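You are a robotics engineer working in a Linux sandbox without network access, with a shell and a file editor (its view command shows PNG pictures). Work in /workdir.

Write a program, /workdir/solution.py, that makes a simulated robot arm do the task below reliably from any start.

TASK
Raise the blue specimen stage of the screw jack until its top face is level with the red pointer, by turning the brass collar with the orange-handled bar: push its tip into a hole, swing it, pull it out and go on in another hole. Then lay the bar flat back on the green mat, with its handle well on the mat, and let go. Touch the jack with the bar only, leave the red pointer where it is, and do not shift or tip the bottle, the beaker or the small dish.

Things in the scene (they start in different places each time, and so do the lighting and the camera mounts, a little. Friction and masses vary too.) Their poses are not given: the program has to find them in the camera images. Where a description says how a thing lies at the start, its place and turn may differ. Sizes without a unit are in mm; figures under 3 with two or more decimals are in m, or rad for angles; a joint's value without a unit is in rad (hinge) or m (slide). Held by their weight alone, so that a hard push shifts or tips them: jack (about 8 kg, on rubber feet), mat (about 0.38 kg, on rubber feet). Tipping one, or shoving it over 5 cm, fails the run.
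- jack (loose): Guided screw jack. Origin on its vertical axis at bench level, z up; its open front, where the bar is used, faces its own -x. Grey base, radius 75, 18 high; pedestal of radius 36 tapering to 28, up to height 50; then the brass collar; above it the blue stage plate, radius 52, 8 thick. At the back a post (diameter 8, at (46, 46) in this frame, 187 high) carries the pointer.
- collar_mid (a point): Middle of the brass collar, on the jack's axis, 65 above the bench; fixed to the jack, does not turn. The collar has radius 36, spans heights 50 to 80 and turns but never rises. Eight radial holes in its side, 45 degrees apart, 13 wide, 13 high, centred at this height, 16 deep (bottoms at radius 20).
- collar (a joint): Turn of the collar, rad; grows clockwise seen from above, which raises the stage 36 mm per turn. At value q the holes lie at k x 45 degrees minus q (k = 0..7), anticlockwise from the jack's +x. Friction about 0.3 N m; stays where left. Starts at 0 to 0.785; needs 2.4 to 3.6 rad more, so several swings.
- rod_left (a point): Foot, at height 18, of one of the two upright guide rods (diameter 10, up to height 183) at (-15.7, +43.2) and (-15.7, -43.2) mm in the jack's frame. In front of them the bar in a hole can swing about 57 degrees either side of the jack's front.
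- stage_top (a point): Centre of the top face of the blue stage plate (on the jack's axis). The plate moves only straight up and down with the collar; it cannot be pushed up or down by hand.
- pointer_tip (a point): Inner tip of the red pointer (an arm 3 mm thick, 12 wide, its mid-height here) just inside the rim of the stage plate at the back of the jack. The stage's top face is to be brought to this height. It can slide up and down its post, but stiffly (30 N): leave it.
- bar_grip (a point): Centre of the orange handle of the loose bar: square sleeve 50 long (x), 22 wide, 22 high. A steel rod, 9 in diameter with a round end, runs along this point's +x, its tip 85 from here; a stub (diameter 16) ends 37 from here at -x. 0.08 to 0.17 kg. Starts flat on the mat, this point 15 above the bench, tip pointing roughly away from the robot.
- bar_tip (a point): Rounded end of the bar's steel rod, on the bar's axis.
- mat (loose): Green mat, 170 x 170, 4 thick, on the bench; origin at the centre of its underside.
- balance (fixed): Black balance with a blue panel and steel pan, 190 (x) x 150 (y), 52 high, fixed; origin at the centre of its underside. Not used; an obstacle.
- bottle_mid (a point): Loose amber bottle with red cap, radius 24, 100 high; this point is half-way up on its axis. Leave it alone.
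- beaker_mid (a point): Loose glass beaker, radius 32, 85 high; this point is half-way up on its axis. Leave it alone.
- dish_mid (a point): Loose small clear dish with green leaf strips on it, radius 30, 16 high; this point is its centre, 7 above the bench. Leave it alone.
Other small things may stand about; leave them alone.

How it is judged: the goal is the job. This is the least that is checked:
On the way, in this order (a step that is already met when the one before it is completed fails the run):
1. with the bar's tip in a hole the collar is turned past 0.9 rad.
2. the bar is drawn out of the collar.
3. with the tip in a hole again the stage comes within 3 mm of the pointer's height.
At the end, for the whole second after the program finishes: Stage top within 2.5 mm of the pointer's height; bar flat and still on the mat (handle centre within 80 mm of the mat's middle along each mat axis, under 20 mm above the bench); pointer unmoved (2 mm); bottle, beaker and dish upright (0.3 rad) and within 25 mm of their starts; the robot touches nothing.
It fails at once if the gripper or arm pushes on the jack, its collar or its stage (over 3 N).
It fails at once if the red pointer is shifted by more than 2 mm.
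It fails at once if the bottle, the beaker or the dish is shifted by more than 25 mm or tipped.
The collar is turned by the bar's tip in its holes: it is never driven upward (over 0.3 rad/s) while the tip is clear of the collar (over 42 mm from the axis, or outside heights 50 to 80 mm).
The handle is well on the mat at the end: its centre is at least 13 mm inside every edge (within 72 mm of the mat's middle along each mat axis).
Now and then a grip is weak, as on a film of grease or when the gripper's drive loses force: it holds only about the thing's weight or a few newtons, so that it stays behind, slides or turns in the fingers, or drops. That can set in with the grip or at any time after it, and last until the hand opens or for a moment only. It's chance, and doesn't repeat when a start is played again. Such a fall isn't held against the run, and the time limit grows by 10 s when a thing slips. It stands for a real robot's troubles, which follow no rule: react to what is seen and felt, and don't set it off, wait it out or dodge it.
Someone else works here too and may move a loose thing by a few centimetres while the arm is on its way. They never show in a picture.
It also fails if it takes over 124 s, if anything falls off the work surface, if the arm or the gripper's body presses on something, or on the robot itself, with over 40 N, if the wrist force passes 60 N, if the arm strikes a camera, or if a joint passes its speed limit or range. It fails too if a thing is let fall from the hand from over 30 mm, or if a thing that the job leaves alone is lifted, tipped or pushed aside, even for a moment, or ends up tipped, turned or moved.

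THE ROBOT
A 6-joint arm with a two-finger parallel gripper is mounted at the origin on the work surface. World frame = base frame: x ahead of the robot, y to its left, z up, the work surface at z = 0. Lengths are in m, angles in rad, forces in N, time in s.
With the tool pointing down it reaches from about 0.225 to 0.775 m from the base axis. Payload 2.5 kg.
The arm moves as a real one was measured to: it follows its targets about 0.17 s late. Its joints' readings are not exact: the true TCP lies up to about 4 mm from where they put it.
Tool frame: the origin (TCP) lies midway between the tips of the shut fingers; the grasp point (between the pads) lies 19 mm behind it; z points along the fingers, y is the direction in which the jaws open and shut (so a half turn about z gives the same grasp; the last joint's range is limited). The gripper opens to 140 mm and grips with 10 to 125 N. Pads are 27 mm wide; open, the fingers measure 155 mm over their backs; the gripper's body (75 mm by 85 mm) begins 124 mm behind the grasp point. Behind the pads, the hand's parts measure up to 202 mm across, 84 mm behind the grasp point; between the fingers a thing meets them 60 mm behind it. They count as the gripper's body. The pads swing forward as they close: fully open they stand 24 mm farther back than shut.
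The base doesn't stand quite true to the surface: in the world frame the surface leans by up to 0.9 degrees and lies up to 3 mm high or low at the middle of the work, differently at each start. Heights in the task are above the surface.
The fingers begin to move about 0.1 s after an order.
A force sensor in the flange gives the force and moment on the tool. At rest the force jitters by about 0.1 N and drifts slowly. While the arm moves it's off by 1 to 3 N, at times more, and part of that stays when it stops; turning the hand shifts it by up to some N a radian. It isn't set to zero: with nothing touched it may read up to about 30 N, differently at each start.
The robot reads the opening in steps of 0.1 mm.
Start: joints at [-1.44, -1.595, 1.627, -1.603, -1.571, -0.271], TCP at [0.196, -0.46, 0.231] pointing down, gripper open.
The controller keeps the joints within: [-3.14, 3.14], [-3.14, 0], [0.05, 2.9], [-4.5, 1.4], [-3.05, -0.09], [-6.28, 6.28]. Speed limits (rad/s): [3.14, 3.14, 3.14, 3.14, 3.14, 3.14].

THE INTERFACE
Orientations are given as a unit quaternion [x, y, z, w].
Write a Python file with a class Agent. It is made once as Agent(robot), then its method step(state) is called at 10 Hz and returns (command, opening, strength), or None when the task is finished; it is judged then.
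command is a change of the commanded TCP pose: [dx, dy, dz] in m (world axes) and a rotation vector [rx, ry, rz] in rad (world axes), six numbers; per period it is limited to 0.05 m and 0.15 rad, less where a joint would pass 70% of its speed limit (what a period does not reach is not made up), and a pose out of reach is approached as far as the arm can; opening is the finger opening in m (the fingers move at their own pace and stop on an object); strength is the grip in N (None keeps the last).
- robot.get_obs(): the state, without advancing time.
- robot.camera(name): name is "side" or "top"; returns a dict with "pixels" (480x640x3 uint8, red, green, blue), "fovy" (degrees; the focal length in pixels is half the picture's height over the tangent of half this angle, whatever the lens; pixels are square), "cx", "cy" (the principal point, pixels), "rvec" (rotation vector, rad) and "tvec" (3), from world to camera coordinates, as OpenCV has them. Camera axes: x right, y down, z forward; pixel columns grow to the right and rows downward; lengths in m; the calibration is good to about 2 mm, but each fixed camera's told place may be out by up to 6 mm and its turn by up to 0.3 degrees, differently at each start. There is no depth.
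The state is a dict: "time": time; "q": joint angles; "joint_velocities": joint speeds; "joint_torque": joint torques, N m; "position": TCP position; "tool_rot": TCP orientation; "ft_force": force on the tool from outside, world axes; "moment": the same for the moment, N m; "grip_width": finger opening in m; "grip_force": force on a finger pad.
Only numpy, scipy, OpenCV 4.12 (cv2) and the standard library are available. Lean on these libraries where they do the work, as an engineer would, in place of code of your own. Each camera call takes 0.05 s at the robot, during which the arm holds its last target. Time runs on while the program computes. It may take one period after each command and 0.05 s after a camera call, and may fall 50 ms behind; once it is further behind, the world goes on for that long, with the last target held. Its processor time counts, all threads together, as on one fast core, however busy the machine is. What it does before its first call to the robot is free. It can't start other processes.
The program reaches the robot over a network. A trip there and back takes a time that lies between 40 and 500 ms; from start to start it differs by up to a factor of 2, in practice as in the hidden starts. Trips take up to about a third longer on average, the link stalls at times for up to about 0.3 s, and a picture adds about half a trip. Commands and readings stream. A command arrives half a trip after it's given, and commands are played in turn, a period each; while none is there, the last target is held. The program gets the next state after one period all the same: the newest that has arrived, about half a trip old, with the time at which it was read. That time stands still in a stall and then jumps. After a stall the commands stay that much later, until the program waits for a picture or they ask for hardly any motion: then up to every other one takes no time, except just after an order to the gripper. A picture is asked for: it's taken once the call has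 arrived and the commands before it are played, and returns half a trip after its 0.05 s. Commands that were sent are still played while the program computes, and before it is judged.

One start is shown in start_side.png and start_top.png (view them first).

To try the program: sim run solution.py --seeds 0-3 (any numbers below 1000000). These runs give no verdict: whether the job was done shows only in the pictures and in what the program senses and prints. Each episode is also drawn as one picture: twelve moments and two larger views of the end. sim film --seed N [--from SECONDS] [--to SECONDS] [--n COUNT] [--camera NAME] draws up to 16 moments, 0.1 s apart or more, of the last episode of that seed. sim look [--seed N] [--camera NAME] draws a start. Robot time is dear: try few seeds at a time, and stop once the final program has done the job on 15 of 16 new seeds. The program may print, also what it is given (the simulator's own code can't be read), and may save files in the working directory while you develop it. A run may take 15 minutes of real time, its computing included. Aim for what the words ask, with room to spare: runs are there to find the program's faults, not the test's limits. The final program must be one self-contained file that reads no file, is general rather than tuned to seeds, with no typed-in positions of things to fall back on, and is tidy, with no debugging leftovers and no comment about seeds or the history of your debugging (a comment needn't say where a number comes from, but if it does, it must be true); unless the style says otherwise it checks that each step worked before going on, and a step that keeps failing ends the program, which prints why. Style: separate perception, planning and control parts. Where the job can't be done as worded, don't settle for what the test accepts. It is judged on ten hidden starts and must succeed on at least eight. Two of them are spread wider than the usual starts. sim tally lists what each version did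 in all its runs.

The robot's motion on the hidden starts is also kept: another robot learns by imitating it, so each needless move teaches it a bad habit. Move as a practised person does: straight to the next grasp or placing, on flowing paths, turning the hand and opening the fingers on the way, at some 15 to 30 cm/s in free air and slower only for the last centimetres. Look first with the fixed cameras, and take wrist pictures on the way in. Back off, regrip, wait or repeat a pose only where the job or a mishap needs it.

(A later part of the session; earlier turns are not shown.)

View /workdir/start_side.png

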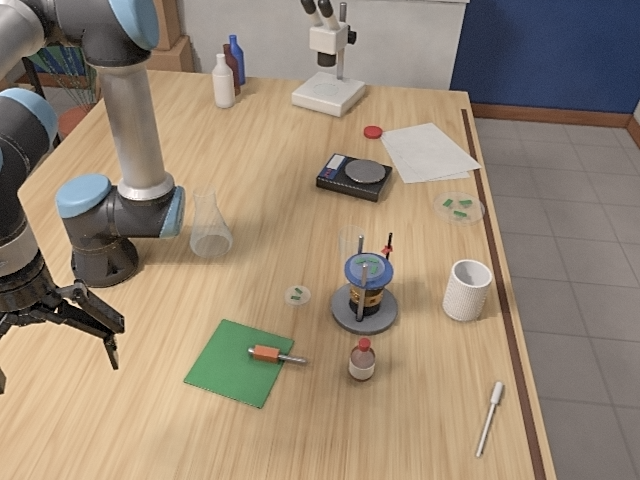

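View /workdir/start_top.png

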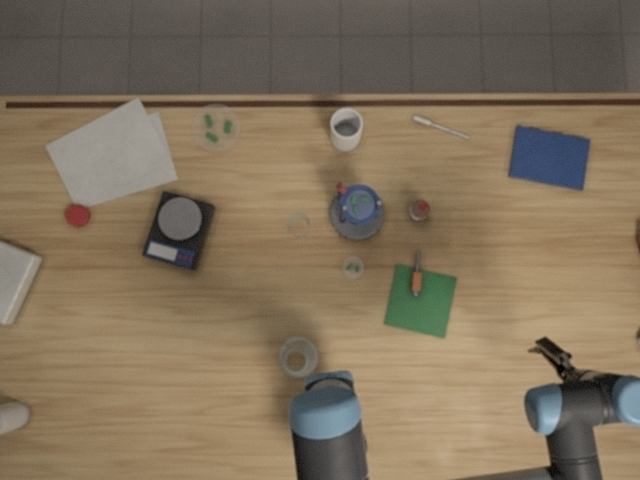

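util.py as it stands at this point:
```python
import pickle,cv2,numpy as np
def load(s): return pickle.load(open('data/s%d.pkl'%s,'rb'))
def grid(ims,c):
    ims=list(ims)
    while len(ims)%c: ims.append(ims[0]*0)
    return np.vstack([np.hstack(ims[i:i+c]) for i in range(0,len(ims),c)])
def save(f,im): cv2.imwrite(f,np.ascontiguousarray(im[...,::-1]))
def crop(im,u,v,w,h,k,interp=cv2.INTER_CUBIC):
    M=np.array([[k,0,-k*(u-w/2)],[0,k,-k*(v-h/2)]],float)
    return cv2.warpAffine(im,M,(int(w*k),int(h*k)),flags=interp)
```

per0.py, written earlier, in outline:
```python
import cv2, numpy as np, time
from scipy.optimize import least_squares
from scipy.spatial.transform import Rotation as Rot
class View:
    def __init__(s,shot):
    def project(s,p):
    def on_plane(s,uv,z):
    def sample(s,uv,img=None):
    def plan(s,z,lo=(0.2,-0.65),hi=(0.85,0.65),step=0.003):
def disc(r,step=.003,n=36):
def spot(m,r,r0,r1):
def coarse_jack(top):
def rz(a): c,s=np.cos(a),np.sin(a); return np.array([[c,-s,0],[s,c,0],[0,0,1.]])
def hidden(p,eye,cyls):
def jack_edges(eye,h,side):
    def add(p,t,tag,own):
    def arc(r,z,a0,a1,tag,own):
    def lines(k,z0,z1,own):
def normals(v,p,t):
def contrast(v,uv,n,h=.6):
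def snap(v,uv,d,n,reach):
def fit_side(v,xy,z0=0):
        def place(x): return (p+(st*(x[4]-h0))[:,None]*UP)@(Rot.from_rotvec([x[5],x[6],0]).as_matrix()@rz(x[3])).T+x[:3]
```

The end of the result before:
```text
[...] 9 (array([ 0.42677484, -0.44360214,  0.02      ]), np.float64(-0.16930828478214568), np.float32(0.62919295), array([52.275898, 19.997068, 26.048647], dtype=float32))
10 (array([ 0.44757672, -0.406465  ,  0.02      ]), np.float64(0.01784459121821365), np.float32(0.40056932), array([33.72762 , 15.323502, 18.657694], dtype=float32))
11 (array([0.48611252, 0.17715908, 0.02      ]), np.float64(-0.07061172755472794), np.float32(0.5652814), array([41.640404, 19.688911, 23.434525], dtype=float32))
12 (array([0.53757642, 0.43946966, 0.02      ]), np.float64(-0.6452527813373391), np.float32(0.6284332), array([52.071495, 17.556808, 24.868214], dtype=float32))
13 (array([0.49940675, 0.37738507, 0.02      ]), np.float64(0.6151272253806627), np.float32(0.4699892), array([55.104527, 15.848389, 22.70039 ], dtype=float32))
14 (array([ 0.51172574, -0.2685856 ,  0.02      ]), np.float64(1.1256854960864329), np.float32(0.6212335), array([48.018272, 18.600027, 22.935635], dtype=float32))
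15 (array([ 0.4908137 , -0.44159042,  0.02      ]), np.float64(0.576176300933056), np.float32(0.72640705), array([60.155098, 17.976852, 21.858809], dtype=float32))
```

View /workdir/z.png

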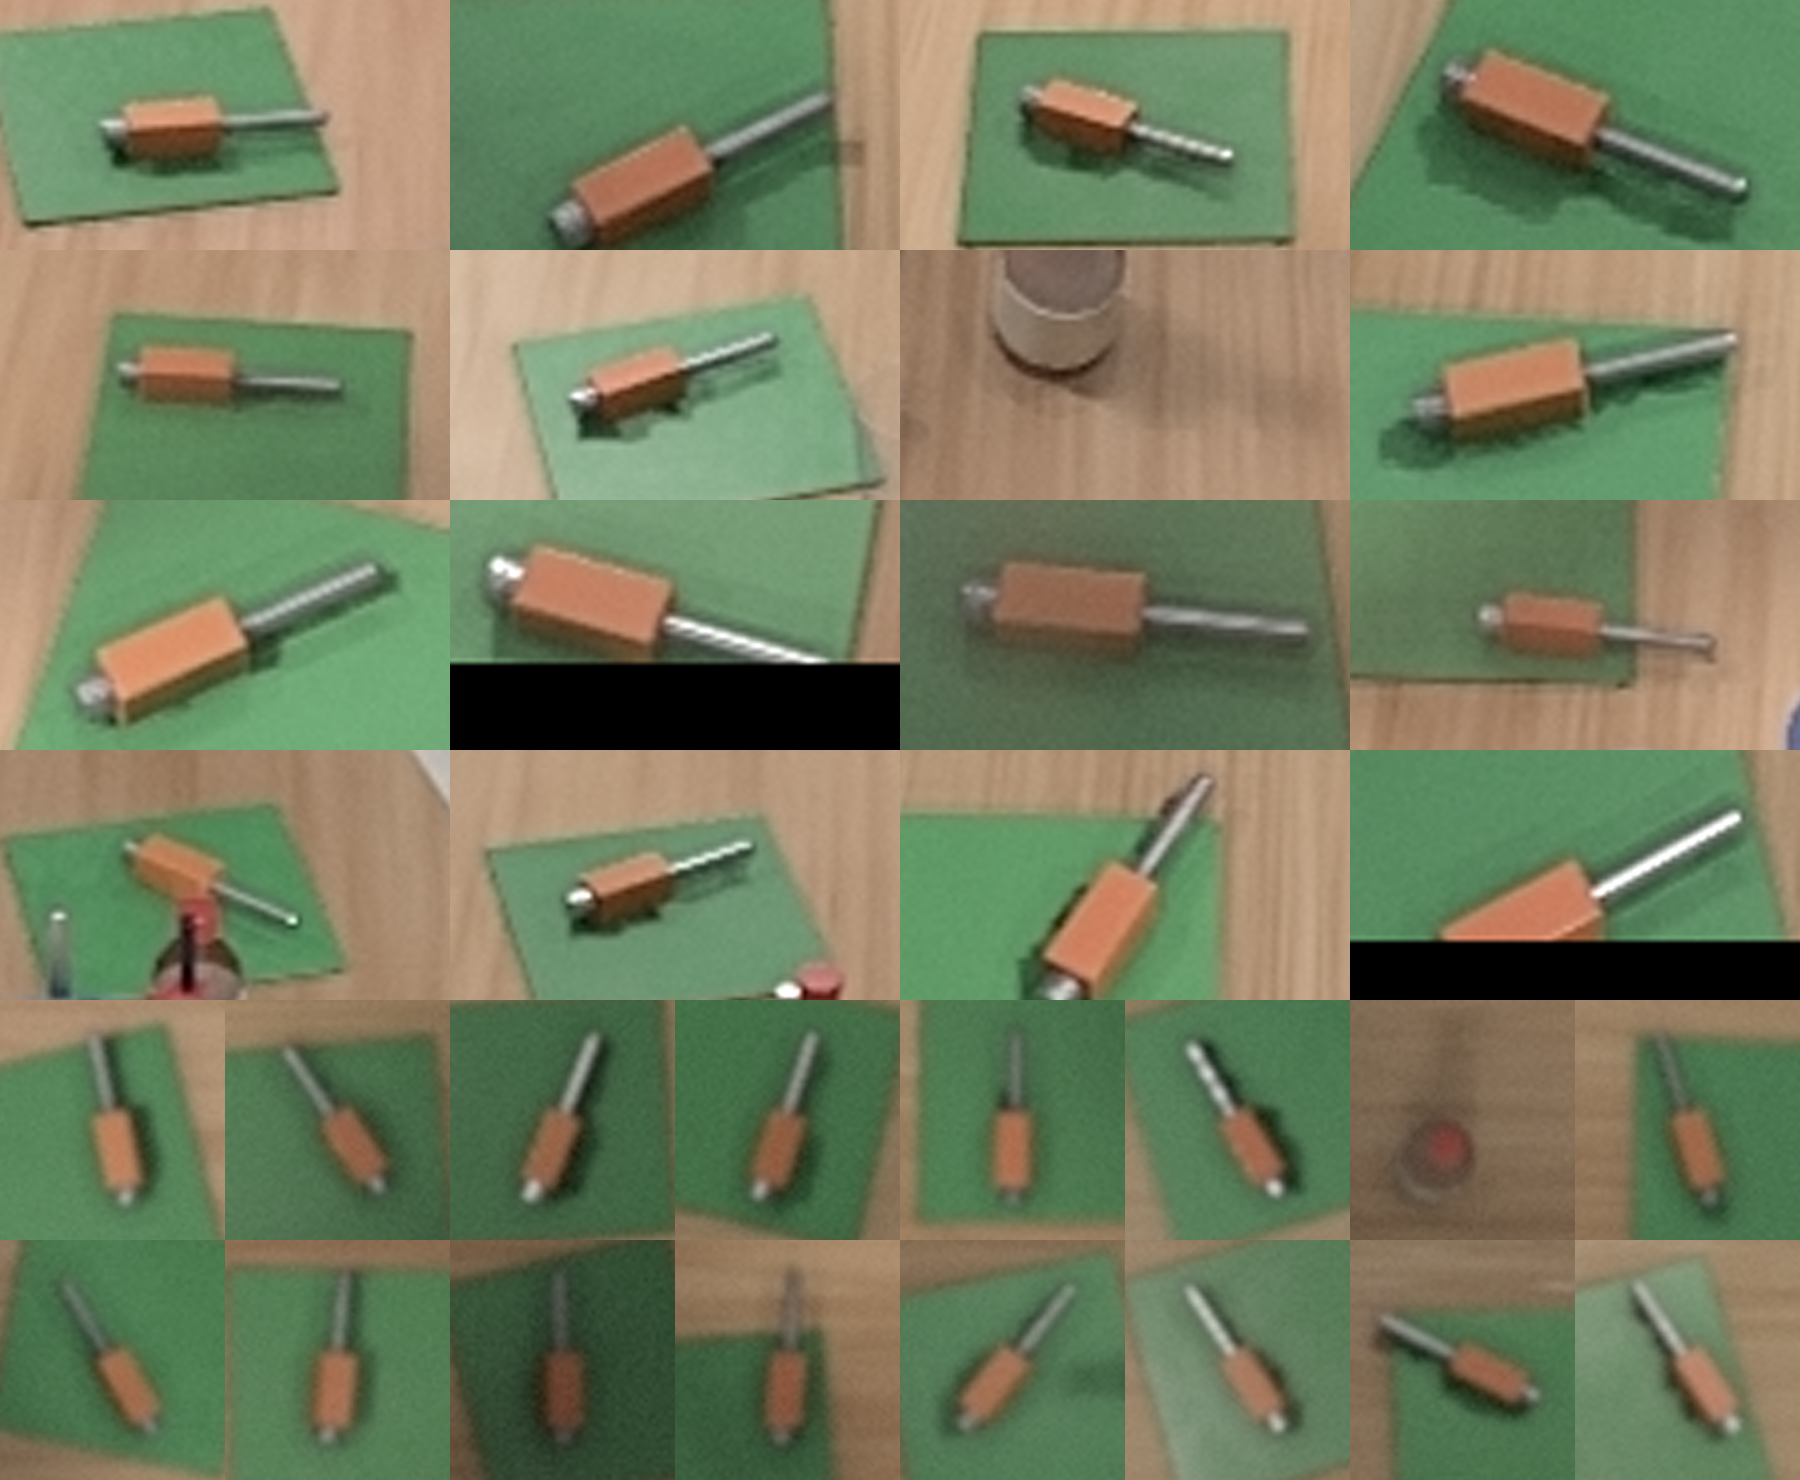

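```bash
cd /workdir; (cat per0.py; cat <<'E'
import pickle
TILT=np.radians(20)
def tool(yaw): return Rot.from_euler('z',yaw)*Rot.from_euler('y',-TILT)*Rot.from_euler('x',np.pi)
class Agent:
    def __init__(s,r): s.r=r; s.g=None; s.log=[]; s.pics=[]; s.open=.14; s.F=40; s.tag=''
    def step(s,st):
        s.st=st
        if s.g is None: s.p=st['position'].copy(); s.R=Rot.from_quat(st['tool_rot']); s.g=s.main()
        c=next(s.g,None); s.log.append(dict(st,cmd=s.p.copy(),tag=s.tag))
        if c is None: pickle.dump((s.log,s.pics),open('/workdir/e1.pkl','wb')); return None
        return c,s.open,s.F
    def to(s,p,R):
        c=np.r_[p-s.p,(R*s.R.inv()).as_rotvec()]; s.p=p.copy(); s.R=R; return c
    def move(s,p,R,T):
        p0,R0=s.p,s.R; rv=(R*R0.inv()).as_rotvec(); n=int(T*10)
        for i in range(1,n+1):
            u=i/n;u=u*u*(3-2*u); yield s.to(p0+u*(p-p0),Rot.from_rotvec(rv*u)*R0)
    def wait(s,n):
        for i in range(n): yield np.zeros(6)
    def look(s):
        d={n:s.r.camera(n) for n in('side','top')}; d['st']=s.r.get_obs(); s.pics.append(d); return View(d['side']),View(d['top'])
    def press(s,d,lim,tag):
        s.tag=tag; yield from s.wait(5); f0=s.st['ft_force']
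        for i in range(70):
            if np.linalg.norm(s.st['ft_force']-f0)>lim: break
            yield s.to(s.p+d*.0004,s.R)
        yield from s.wait(8); s.tag=''
    def main(s):
        side,top=s.look(); c,yaw,_,_=coarse_bar(top); x=fit_side(side,coarse_jack(top))[0]; print(c,yaw,x)
        R=tool(yaw); z=R.as_matrix()[:,2]; s.open=.05
        yield from s.move(np.r_[c[:2],.2],R,3)
        g=np.r_[c[:2],.015]+z*.007
        yield from s.move(g-z*.04,R,1.5); s.look()
        yield from s.move(g-z*.012,R,.8)
        yield from s.press(-UP,8,'mat')
        yield from s.move(s.p+UP*.004,R,.4); s.tag='close'; s.open=0; s.F=100; yield from s.wait(12); s.look(); s.tag='lift'
        gz=s.p[2]
        yield from s.move(s.p+UP*.14,R,1.2)
        a=x[3]+np.radians(40); R=tool(a); d=rz(a)[:,0]; P=np.r_[x[:2],gz+.05]-d*(.036+.085+.015-.007)
        s.tag='carry';yield from s.move(np.r_[P[:2],s.p[2]],R,2); yield from s.move(P,R,1); s.look()
        yield from s.move(P+UP*.01+d*.004,R,.5)
        yield from s.press(d,8,'collar'); s.look()
        yield from s.move(P,R,.5)
        a=x[3]-np.radians(45); R=tool(a); d=rz(a)[:,0]; P=np.r_[x[:2],gz+.05]-d*(.036+.085+.025-.007)
        yield from s.move(np.r_[x[:2],gz+.05]-rz(x[3])[:,0]*.16,tool(x[3]),1); s.look()
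        yield from s.move(P,R,1); s.look()
E
) > e1.py; sim run e1.py --seeds 4; cat > p1.py <<'E'
from util import *; from per0 import *
np.set_printoptions(precision=1,suppress=True,linewidth=200)
log,pics=pickle.load(open('e1.pkl','rb'))
for i,l in enumerate(log):
    if l['tag'] in('mat','collar','close','lift') and (l['tag'] in('close','lift') or any(m['tag']!=l['tag'] for m in log[i:i+22]) or log[i-4]['tag']!=l['tag']): print(l['tag'],'%.2f'%l['time'],l['cmd']*1e3,(l['position']-l['cmd'])*1e3,l['ft_force'],l['moment']*10,'%.1f %.1f'%(l['grip_width']*1e3,l['grip_force']))
a=[];b=[]
for d in pics[1:]:
    p=d['st']['position']+(.03,0,.02)
    v=View(d['side']);a.append(crop(v.rgb,*v.project(p),128,100,5));v=View(d['top']);b.append(crop(v.rgb,*v.project(p),128,100,5))
save('z.png',np.vstack([grid(a,3),grid(b,3)]))
E
python3 p1.py
```

View /workdir/z.png

```text
seed 4: ran (35.83 s, 0.69 s of it while the program computed)
  peaks (forces smoothed over 0.04 s; joint_speed as a share of its limit): {'wrist_N': 41.09, 'joint_speed': 0.52}
  printed:
    [0.47087312 0.26507774 0.02      ] 0.015464074819993628 [ 6.17270299e-01 -7.70901642e-02 -5.73406930e-05 -2.89721049e-01
      1.27974579e-01  9.08172233e-04  9.56549223e-03]
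seed 4 drawn, picture: /workdir/pics/film_17_4.png
1 run
mat 7.76 [469.2 265.1  19.7] [-5.9 -0.1 16.5] [-3.4 -1.7 -2.1] [-0.3  8.1 -0.3] 50.1 0.0
mat 7.86 [469.2 265.1  19.7] [-4.3 -0.  11.8] [-3.8 -1.  -1.5] [-0.2  8.  -0.4] 50.1 0.0
mat 7.93 [469.2 265.1  19.7] [-3.1 -0.   8.5] [-4.7 -0.3 -1.4] [-0.1  8.2 -0.3] 50.1 0.0
mat 8.02 [469.2 265.1  19.7] [-1.9 -0.   5.1] [-4.7 -1.3 -1.4] [-0.3  8.  -0.5] 50.1 0.0
mat 10.06 [469.2 265.1  12.1] [-0.   0.   2.4] [-4.3 -1.5 -1.6] [-0.5  8.  -0.4] 50.1 0.0
mat 10.16 [469.2 265.1  11.7] [ 0.  -0.   2.4] [-4.3 -1.5 -1.4] [-0.5  8.1 -0.3] 50.1 0.0
mat 10.27 [469.2 265.1  11.3] [-0.  -0.   2.3] [-4.6 -1.5 -1.4] [-0.4  8.2 -0.5] 50.1 0.0
mat 10.35 [469.2 265.1  10.9] [-0.   0.   2.4] [-4.3 -1.5 -1.7] [-0.5  8.1 -0.4] 50.1 0.0
mat 10.47 [469.2 265.1  10.5] [ 0.  -0.   2.3] [-5.  -1.9 -1. ] [-0.5  8.4 -0.3] 50.1 0.0
mat 10.57 [469.2 265.1  10.1] [ 0.  -0.   2.3] [-4.5 -1.4 -1.1] [-0.5  8.4 -0.3] 50.1 0.0
mat 10.65 [469.2 265.1   9.7] [ 0.  -0.   2.4] [-5.  -1.7 -1.4] [-0.4  8.3 -0.3] 50.1 0.0
mat 10.74 [469.2 265.1   9.3] [ 0.  -0.   2.4] [-5.  -1.6 -1.5] [-0.5  8.4 -0.2] 50.1 0.0
mat 10.84 [469.2 265.1   8.9] [-0.   0.   2.4] [-4.9 -1.9 -1.2] [-0.4  8.3 -0.4] 50.1 0.0
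mat 10.94 [469.2 265.1   8.5] [ 0.  -0.   2.4] [-4.7 -1.1 -1.4] [-0.3  8.4 -0.3] 50.1 0.0
mat 11.06 [469.2 265.1   8.1] [ 0.  -0.   2.4] [-4.7 -1.1 -1.2] [-0.5  8.4 -0.4] 50.1 0.0
mat 11.16 [469.2 265.1   7.7] [0.  0.  2.4] [-5.1 -1.4 -0.2] [-0.3  7.9 -0.4] 50.1 0.5
mat 11.26 [469.2 265.1   7.3] [0.1 0.  2.5] [-7.1 -1.8  3.7] [-1.6 10.6 -0.9] 50.1 2.3
mat 11.36 [469.2 265.1   7.3] [0.2 0.1 2.3] [-10.4  -2.9   8.4] [-4.1 16.  -1.6] 50.1 4.8
mat 11.46 [469.2 265.1   7.3] [0.3 0.1 2.2] [-14.2  -3.7  14.4] [-7.5 22.4 -2.5] 50.1 7.7
mat 11.56 [469.2 265.1   7.3] [0.4 0.1 2. ] [-18.5  -4.8  20.4] [-11.   29.2  -3.7] 50.1 10.7
mat 11.67 [469.2 265.1   7.3] [0.4 0.2 1.8] [-22.7  -5.6  26.8] [-14.9  36.7  -5.2] 50.1 14.1
mat 11.75 [469.2 265.1   7.3] [0.5 0.2 1.7] [-26.4  -7.1  32.3] [-18.2  42.8  -6.1] 50.1 16.7
mat 11.86 [469.2 265.1   7.3] [0.7 0.3 1.7] [-23.3  -6.   30.9] [-15.4  35.1  -5.7] 50.1 16.0
mat 11.96 [469.2 265.1   7.3] [0.8 0.3 1.7] [-24.2  -6.2  32.1] [-15.7  36.1  -5.8] 50.1 16.5
mat 12.06 [469.2 265.1   7.3] [0.8 0.3 1.7] [-24.4  -6.3  31.8] [-16.   36.7  -5.7] 50.1 16.7
close 12.55 [469.2 265.1  11.3] [ 0.8  0.3 -2.3] [-24.   -6.3  31.8] [-15.9  36.5  -5.7] 50.1 16.6
close 12.67 [469.2 265.1  11.3] [ 0.7  0.3 -2.2] [-19.9  -5.1  25.1] [-12.5  30.2  -4.6] 50.1 13.1
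close 12.76 [469.2 265.1  11.3] [ 0.5  0.2 -1.8] [-11.3  -3.   12. ] [-5.9 16.7 -2.3] 50.1 6.7
close 12.85 [469.2 265.1  11.3] [ 0.3  0.1 -1.3] [-4.6 -1.6  0.4] [-0.3  6.3 -0.3] 50.1 0.9
close 12.95 [469.2 265.1  11.3] [ 0.   0.  -0.8] [-4.8 -1.6 -1.7] [-0.5  8.3 -0.4] 50.1 0.0
close 13.04 [469.2 265.1  11.3] [ 0.   0.  -0.3] [-4.3 -1.5 -1.7] [ 0.   8.  -0.3] 40.0 0.1
close 13.17 [469.2 265.1  11.3] [0.6 0.2 0.7] [-7.8 -1.6  7. ] [-1.5  8.1 -0.7] 17.2 100.5
close 13.27 [469.2 265.1  11.3] [0.6 0.2 0.7] [-6.4 -1.3  6.1] [-0.1  5.  -0.2] 17.2 100.4
close 13.37 [469.2 265.1  11.3] [0.6 0.2 0.7] [-6.  -0.9  5.6] [ 0.2  4.7 -0.2] 17.2 100.4
close 13.45 [469.2 265.1  11.3] [0.6 0.2 0.7] [-5.7 -1.3  5.8] [ 0.   4.8 -0.3] 17.2 100.4
close 13.56 [469.2 265.1  11.3] [0.6 0.2 0.7] [-5.7 -1.1  5.6] [ 0.   4.8 -0.1] 17.2 100.4
close 13.66 [469.2 265.1  11.3] [0.6 0.2 0.7] [-5.8 -1.6  5.9] [ 0.1  4.7 -0.3] 17.2 100.4
lift 13.74 [469.2 265.1  14.1] [ 0.6  0.2 -2. ] [-5.6 -1.2  5.5] [-0.   4.8 -0.3] 17.2 100.4
lift 14.93 [469.2 265.1  21.7] [ 0.6  0.2 -9.7] [-5.7 -1.   5.5] [-0.   4.5 -0.1] 17.2 100.4
lift 14.98 [469.2 265.1  33.2] [  0.6   0.2 -21.2] [-5.4 -1.3  5.5] [ 0.   4.8 -0.2] 17.2 100.4
lift 15.12 [469.2 265.1  47.6] [  0.6   0.2 -35.6] [-6.  -0.8  5.7] [ 0.2  4.8 -0.2] 17.2 100.4
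lift 15.18 [469.2 265.1  64. ] [  0.5   0.2 -51.9] [-5.1 -1.4  2.4] [ 0.2  4.5 -0.3] 17.2 100.1
lift 15.32 [469.2 265.1  81.3] [ -0.2  -0.1 -67.4] [-3.9 -1.4 -4.1] [-0.3 10.3 -0.4] 17.1 97.9
lift 15.40 [469.2 265.1  98.6] [ -0.3  -0.1 -80.1] [-4.7 -2.3 -4.1] [-0.4 10.6 -0.5] 17.1 97.9
lift 15.52 [469.2 265.1 115. ] [ -0.1  -0.  -85.9] [-4.6 -2.3 -4.7] [-0.6 10.1 -0.4] 17.1 97.9
lift 15.61 [469.2 265.1 129.4] [ -0.1  -0.  -89.1] [-4.4 -1.1 -4.1] [-0.2 10.1 -0.3] 17.1 97.9
lift 15.68 [469.2 265.1 140.9] [  0.1   0.  -89.7] [-4.8 -2.3 -3.5] [-0.7 10.3 -0.5] 17.1 97.9
lift 15.82 [469.2 265.1 148.5] [  0.2   0.1 -75.7] [-5.7 -1.2 -4.3] [-0.5 10.1 -0.3] 17.1 97.9
lift 15.93 [469.2 265.1 151.3] [  0.3   0.1 -60. ] [-4.  -2.6 -3.7] [-0.5  9.7 -0.5] 17.1 97.9
collar 20.57 [ 502.6 -126.7   71.3] [-3.6 -1.4 -9.5] [-3.7 -1.2 -2.6] [-3.7  9.2 -0.4] 17.2 98.9
collar 20.69 [ 502.6 -126.7   71.3] [-2.9 -1.1 -7.6] [-3.5 -1.2 -3.3] [-3.5  9.  -0.2] 17.2 98.9
collar 20.79 [ 502.6 -126.7   71.3] [-2.  -0.7 -5.2] [-4.4 -1.5 -3.4] [-3.7  9.  -0.2] 17.2 98.9
collar 20.88 [ 502.6 -126.7   71.3] [-1.1 -0.4 -2.9] [-4.  -1.4 -3.3] [-3.5  8.8 -0.3] 17.2 98.9
collar 26.79 [ 523.8 -117.5   71.3] [-2.3 -0.9 -0.1] [-4.4 -1.  -3.2] [-3.5  9.1 -0.4] 17.2 98.9
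collar 26.89 [ 524.2 -117.4   71.3] [-2.3 -0.9 -0.1] [-4.6 -0.4 -3.2] [-3.4  9.1 -0.3] 17.2 98.9
collar 26.98 [ 524.6 -117.2   71.3] [-2.3 -0.9 -0.1] [-4.4 -1.1 -3.4] [-3.4  9.2 -0.3] 17.2 98.9
collar 27.07 [ 524.9 -117.    71.3] [-2.3 -0.9 -0.1] [-4.9 -0.8 -3.3] [-3.5  9.3 -0.3] 17.2 98.9
collar 27.18 [ 525.3 -116.9   71.3] [-2.3 -0.9 -0.1] [-3.9 -0.8 -2.8] [-3.4  9.  -0.2] 17.2 98.9
collar 27.29 [ 525.7 -116.7   71.3] [-2.3 -0.9 -0.1] [-3.9 -1.  -2.7] [-3.5  9.1 -0.2] 17.2 98.9
collar 27.38 [ 526.  -116.6   71.3] [-2.3 -0.9 -0.1] [-4.1 -0.8 -2.7] [-3.5  9.1 -0.3] 17.2 98.9
collar 27.48 [ 526.4 -116.4   71.3] [-2.3 -0.9 -0.1] [-4.  -1.3 -2.7] [-3.7  9.1 -0.2] 17.2 98.9
collar 27.57 [ 526.8 -116.2   71.3] [-2.3 -0.9 -0.1] [-3.8 -1.3 -2.7] [-3.6  9.1 -0.3] 17.2 98.9
collar 27.69 [ 527.1 -116.1   71.3] [-2.3 -0.9 -0.1] [-4.  -1.4 -2.6] [-3.7  9.1 -0.3] 17.2 98.9
collar 27.78 [ 527.5 -115.9   71.3] [-2.3 -0.9 -0.1] [-3.9 -1.3 -2.5] [-3.7  9.  -0.1] 17.2 98.9
collar 27.86 [ 527.9 -115.8   71.3] [-2.4 -0.9 -0.1] [-3.7 -1.3 -3. ] [-3.8  9.1 -0.3] 17.2 98.9
collar 27.98 [ 528.2 -115.6   71.3] [-2.3 -0.9 -0.1] [-4.2 -1.4 -3.3] [-3.7  9.2 -0.3] 17.2 98.9
collar 28.09 [ 528.2 -115.6   71.3] [-1.9 -0.7 -0.1] [-4.6 -1.4 -3.1] [-3.7  9.1 -0.3] 17.2 98.9
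collar 28.18 [ 528.2 -115.6   71.3] [-1.6 -0.6 -0.1] [-4.7 -1.7 -3. ] [-3.6  9.1 -0.4] 17.2 98.9
collar 28.28 [ 528.2 -115.6   71.3] [-1.2 -0.4 -0.2] [-4.3 -2.  -3.4] [-3.7  9.1 -0.3] 17.2 98.9
collar 28.38 [ 528.2 -115.6   71.3] [-0.8 -0.3 -0.1] [-4.1 -1.9 -3.3] [-3.9  9.2 -0.3] 17.2 98.9
collar 28.48 [ 528.2 -115.6   71.3] [-0.5 -0.1 -0.2] [-3.9 -2.4 -3.3] [-3.8  9.1 -0.3] 17.2 98.9
collar 28.57 [ 528.2 -115.6   71.3] [-0.2 -0.  -0.2] [-4.3 -2.1 -3. ] [-3.9  9.1 -0.4] 17.2 98.9
collar 28.69 [ 528.2 -115.6   71.3] [-0.2  0.  -0.2] [-4.  -2.6 -2.7] [-3.9  9.  -0.4] 17.2 98.9
collar 28.77 [ 528.2 -115.6   71.3] [-0.1  0.  -0.1] [-4.  -2.4 -3.2] [-3.8  9.1 -0.3] 17.2 98.9
```

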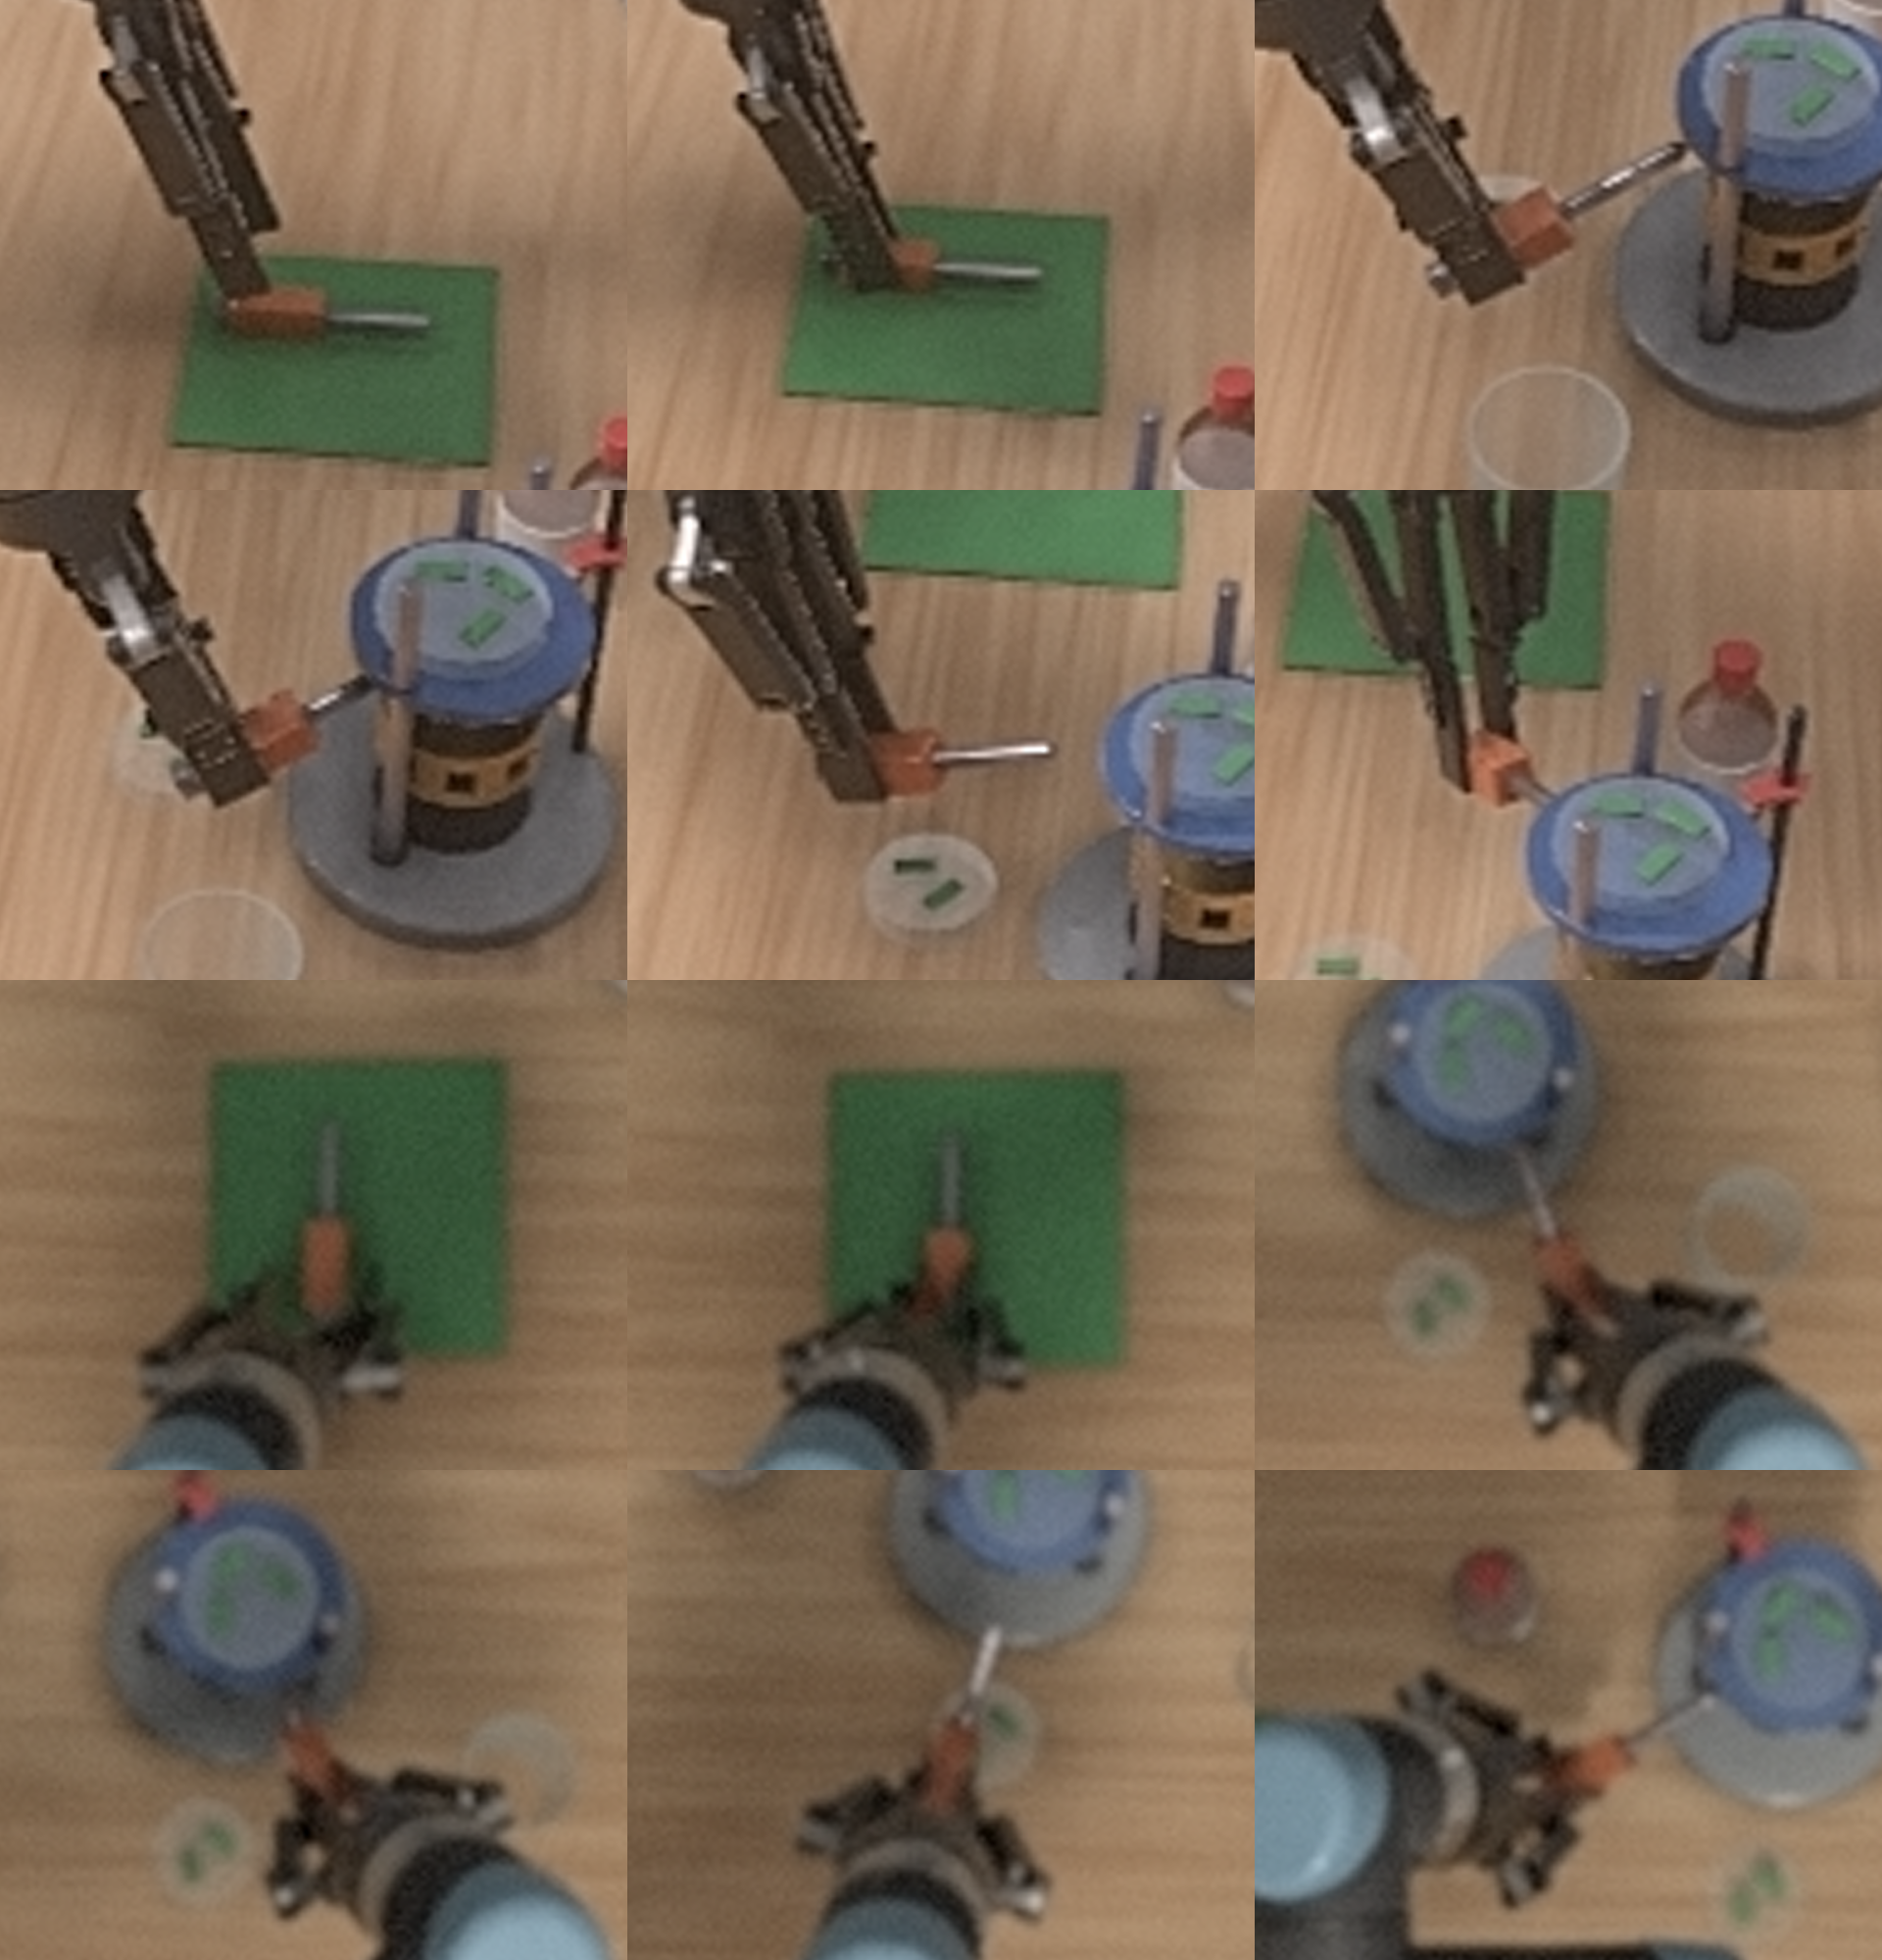

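View /workdir/pics/film_17_4.png

```bash
cd /workdir; sim film --seed 4 --from 13 --to 19 --n 12 --camera side; sim look --seed 4 --camera foo; cat > p2.py <<'E'
from util import *; from per0 import *
np.set_printoptions(precision=2,suppress=True,linewidth=200)
log,pics=pickle.load(open('e1.pkl','rb'))
for l in log:
    if 15<l['time']<20.6: print(l['tag'],'%.2f'%l['time'],l['position']*1e3,Rot.from_quat(l['tool_rot']).as_euler('ZYX',degrees=True),l['ft_force'],l['moment'],'%.1f %.1f'%(l['grip_width']*1e3,l['grip_force']))
E
python3 p2.py
```

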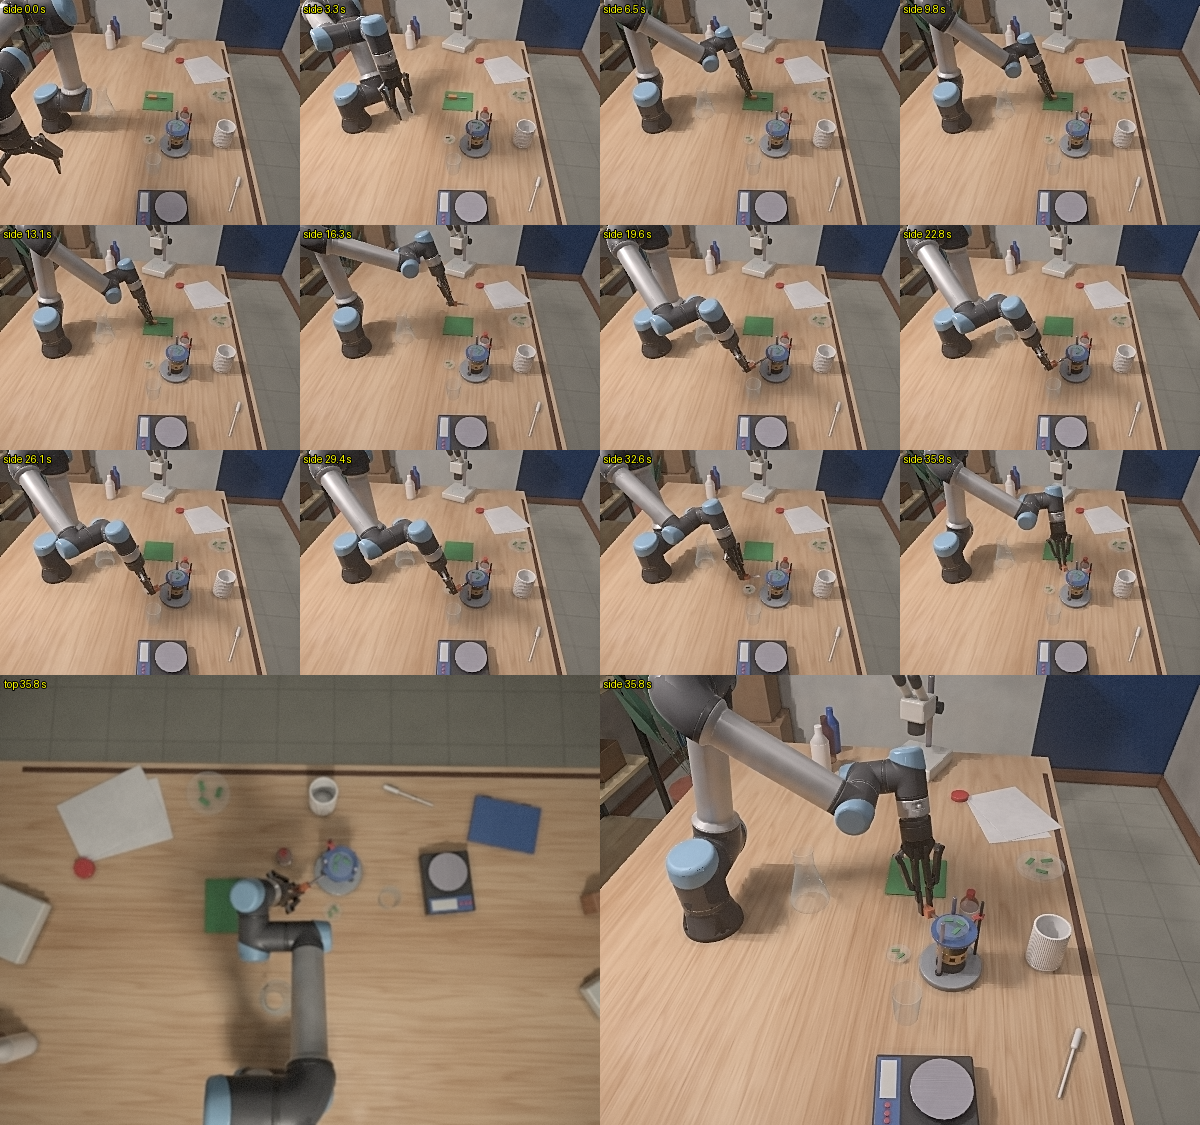

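```text
picture: /workdir/pics/part_0_4.png
lift 15.12 [469.72 265.25  12.01] [   0.88  -20.1  -179.97] [-6.01 -0.82  5.69] [ 0.02  0.48 -0.02] 17.2 100.4
lift 15.18 [469.64 265.22  12.04] [   0.88  -20.09 -179.97] [-5.07 -1.4   2.41] [ 0.02  0.45 -0.03] 17.2 100.1
lift 15.32 [468.93 264.98  13.89] [  0.89 -19.95 179.99] [-3.95 -1.35 -4.14] [-0.03  1.03 -0.04] 17.1 97.9
lift 15.40 [468.9  264.96  18.51] [  0.89 -19.94 179.98] [-4.71 -2.25 -4.11] [-0.04  1.06 -0.05] 17.1 97.9
lift 15.52 [469.02 265.01  29.1 ] [  0.89 -19.94 179.98] [-4.64 -2.26 -4.68] [-0.06  1.01 -0.04] 17.1 97.9
lift 15.61 [469.11 265.04  40.29] [  0.89 -19.94 179.98] [-4.44 -1.13 -4.09] [-0.02  1.01 -0.03] 17.1 97.9
lift 15.68 [469.22 265.09  51.18] [  0.89 -19.95 179.99] [-4.82 -2.25 -3.46] [-0.07  1.03 -0.05] 17.1 97.9
lift 15.82 [469.39 265.15  72.86] [  0.89 -19.96 179.99] [-5.69 -1.23 -4.28] [-0.05  1.01 -0.03] 17.1 97.9
lift 15.93 [469.48 265.18  91.27] [  0.89 -19.98 179.99] [-3.98 -2.57 -3.73] [-0.05  0.97 -0.05] 17.1 97.9
carry 15.98 [469.47 265.18 100.98] [  0.89 -19.98 179.99] [-5.08 -2.24 -4.49] [-0.04  0.99 -0.03] 17.1 97.9
carry 16.11 [469.48 265.18 120.02] [   0.89  -20.   -180.  ] [-4.61 -1.58 -3.96] [-0.03  0.97 -0.04] 17.1 97.9
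carry 16.22 [469.38 265.15 133.41] [   0.89  -20.   -180.  ] [-4.83 -1.53 -3.99] [-0.03  0.98 -0.03] 17.1 97.9
carry 16.32 [469.32 265.13 142.74] [   0.89  -20.01 -180.  ] [-4.39 -2.5  -3.22] [-0.06  0.95 -0.03] 17.1 97.9
carry 16.43 [469.24 265.05 148.39] [   0.89  -20.01 -179.99] [-5.01 -1.43 -2.64] [ 0.02  0.97 -0.03] 17.1 97.9
carry 16.49 [469.22 264.34 149.89] [   0.94  -20.   -180.  ] [-4.56 -1.5  -2.69] [ 0.01  0.98 -0.02] 17.1 97.9
carry 16.62 [469.48 259.43 150.79] [   1.24  -19.97 -180.  ] [-3.89 -1.09 -4.1 ] [0.09 1.01 0.  ] 17.1 97.9
carry 16.72 [470.18 250.67 151.  ] [  1.74 -19.96 180.  ] [-4.34 -0.38 -4.11] [0.07 1.   0.01] 17.1 97.9
carry 16.77 [470.77 243.46 151.05] [  2.15 -19.95 180.  ] [-4.7  -0.83 -3.11] [0.04 0.99 0.02] 17.1 97.9
carry 16.92 [472.65 220.3  151.1 ] [   3.47  -19.93 -180.  ] [-3.68 -0.81 -3.05] [ 0.04  0.99 -0.  ] 17.1 97.9
carry 17.00 [474.02 203.31 151.1 ] [   4.44  -19.91 -180.  ] [-4.56 -0.66 -2.92] [ 0.    1.   -0.01] 17.1 97.9
carry 17.12 [476.36 174.1  151.09] [   6.1   -19.89 -179.99] [-5.39 -1.34 -3.48] [-0.06  0.99 -0.01] 17.1 97.9
carry 17.23 [478.42 148.16 151.04] [   7.58  -19.87 -179.99] [-3.82 -1.47 -3.32] [-0.09  0.97 -0.02] 17.1 97.9
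carry 17.30 [480.04 127.61 151.01] [   8.76  -19.85 -179.99] [-4.9  -0.08 -3.08] [-0.09  0.99 -0.03] 17.1 97.9
carry 17.38 [481.7  106.41 150.96] [   9.97  -19.84 -179.99] [-3.55 -1.01 -2.01] [-0.13  0.94 -0.02] 17.1 97.9
carry 17.52 [484.87  65.4  150.92] [  12.33  -19.84 -179.99] [-4.71 -0.15 -3.27] [-0.19  0.96 -0.03] 17.1 97.9
carry 17.62 [487.1   36.43 150.92] [  13.98  -19.84 -179.99] [-3.71 -2.03 -2.95] [-0.23  0.95 -0.03] 17.1 97.9
carry 17.69 [488.73  15.09 150.91] [  15.2   -19.85 -179.99] [-2.88 -0.58 -3.19] [-0.24  0.92 -0.04] 17.1 97.9
carry 17.82 [491.27 -19.05 150.99] [  17.15  -19.87 -179.99] [-3.86 -2.09 -2.49] [-0.29  0.91 -0.05] 17.1 97.9
carry 17.93 [493.26 -46.42 151.07] [  18.71  -19.89 -179.99] [-4.07 -0.51 -3.38] [-0.35  0.92 -0.04] 17.1 97.9
carry 18.02 [494.86 -69.16 151.11] [  20.    -19.91 -179.98] [-3.65 -1.98 -2.26] [-0.38  0.9  -0.06] 17.1 97.9
carry 18.12 [496.12 -87.35 151.13] [  21.04  -19.93 -179.98] [-1.19 -1.42 -2.75] [-0.39  0.85 -0.06] 17.1 97.9
carry 18.22 [ 497.22 -103.74  151.14] [  21.96  -19.95 -179.98] [-3.35 -2.54 -4.34] [-0.44  0.88 -0.06] 17.1 97.9
carry 18.32 [ 498.01 -115.96  151.12] [  22.65  -19.96 -179.98] [-3.52 -2.53 -4.08] [-0.47  0.86 -0.06] 17.1 97.9
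carry 18.39 [ 498.39 -121.98  151.1 ] [  22.99  -19.97 -179.98] [-3.73 -2.59 -3.21] [-0.44  0.87 -0.07] 17.1 97.9
carry 18.52 [ 498.75 -126.94  149.92] [  23.29  -19.99 -180.  ] [-3.78 -2.11 -2.95] [-0.37  0.85 -0.01] 17.1 97.9
carry 18.58 [ 498.83 -127.67  148.01] [ 23.34 -19.99 180.  ] [-3.86 -1.63 -2.73] [-0.36  0.87 -0.02] 17.1 97.9
carry 18.72 [ 498.92 -128.27  139.36] [ 23.39 -20.   179.99] [-3.76 -0.95 -2.77] [-0.33  0.88 -0.02] 17.1 97.9
carry 18.81 [ 498.96 -128.39  130.35] [ 23.4  -19.99 180.  ] [-5.02 -2.25 -2.25] [-0.29  0.88 -0.02] 17.1 98.1
carry 18.91 [ 500.35 -128.89  120.25] [ 23.48 -20.2  179.8 ] [-6.94 -2.21 16.47] [ 0.79 -1.24  0.1 ] 17.2 99.5
carry 19.00 [ 500.4  -129.11  108.71] [ 23.48 -20.2  179.77] [-7.04 -2.5  16.46] [ 0.63 -1.3  -0.  ] 17.2 100.1
carry 20.18 [ 498.76 -128.28   61.16] [  23.39  -19.98 -179.98] [-3.58 -0.8  -2.35] [-0.32  0.9  -0.02] 17.2 98.9
carry 20.29 [ 498.77 -128.27   61.16] [  23.39  -19.98 -179.98] [-3.64 -0.58 -2.93] [-0.33  0.9  -0.02] 17.2 98.9
carry 20.38 [ 498.77 -128.27   61.16] [  23.39  -19.98 -179.98] [-3.5  -0.97 -2.91] [-0.35  0.9  -0.02] 17.2 98.9
carry 20.49 [ 498.8  -128.2    61.26] [  23.39  -19.98 -179.98] [-3.86 -0.59 -2.72] [-0.33  0.88 -0.01] 17.2 98.9
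collar 20.57 [ 498.99 -128.13   61.82] [  23.39  -19.98 -179.97] [-3.66 -1.17 -2.6 ] [-0.37  0.92 -0.04] 17.2 98.9
refused: cameras: side, top
```

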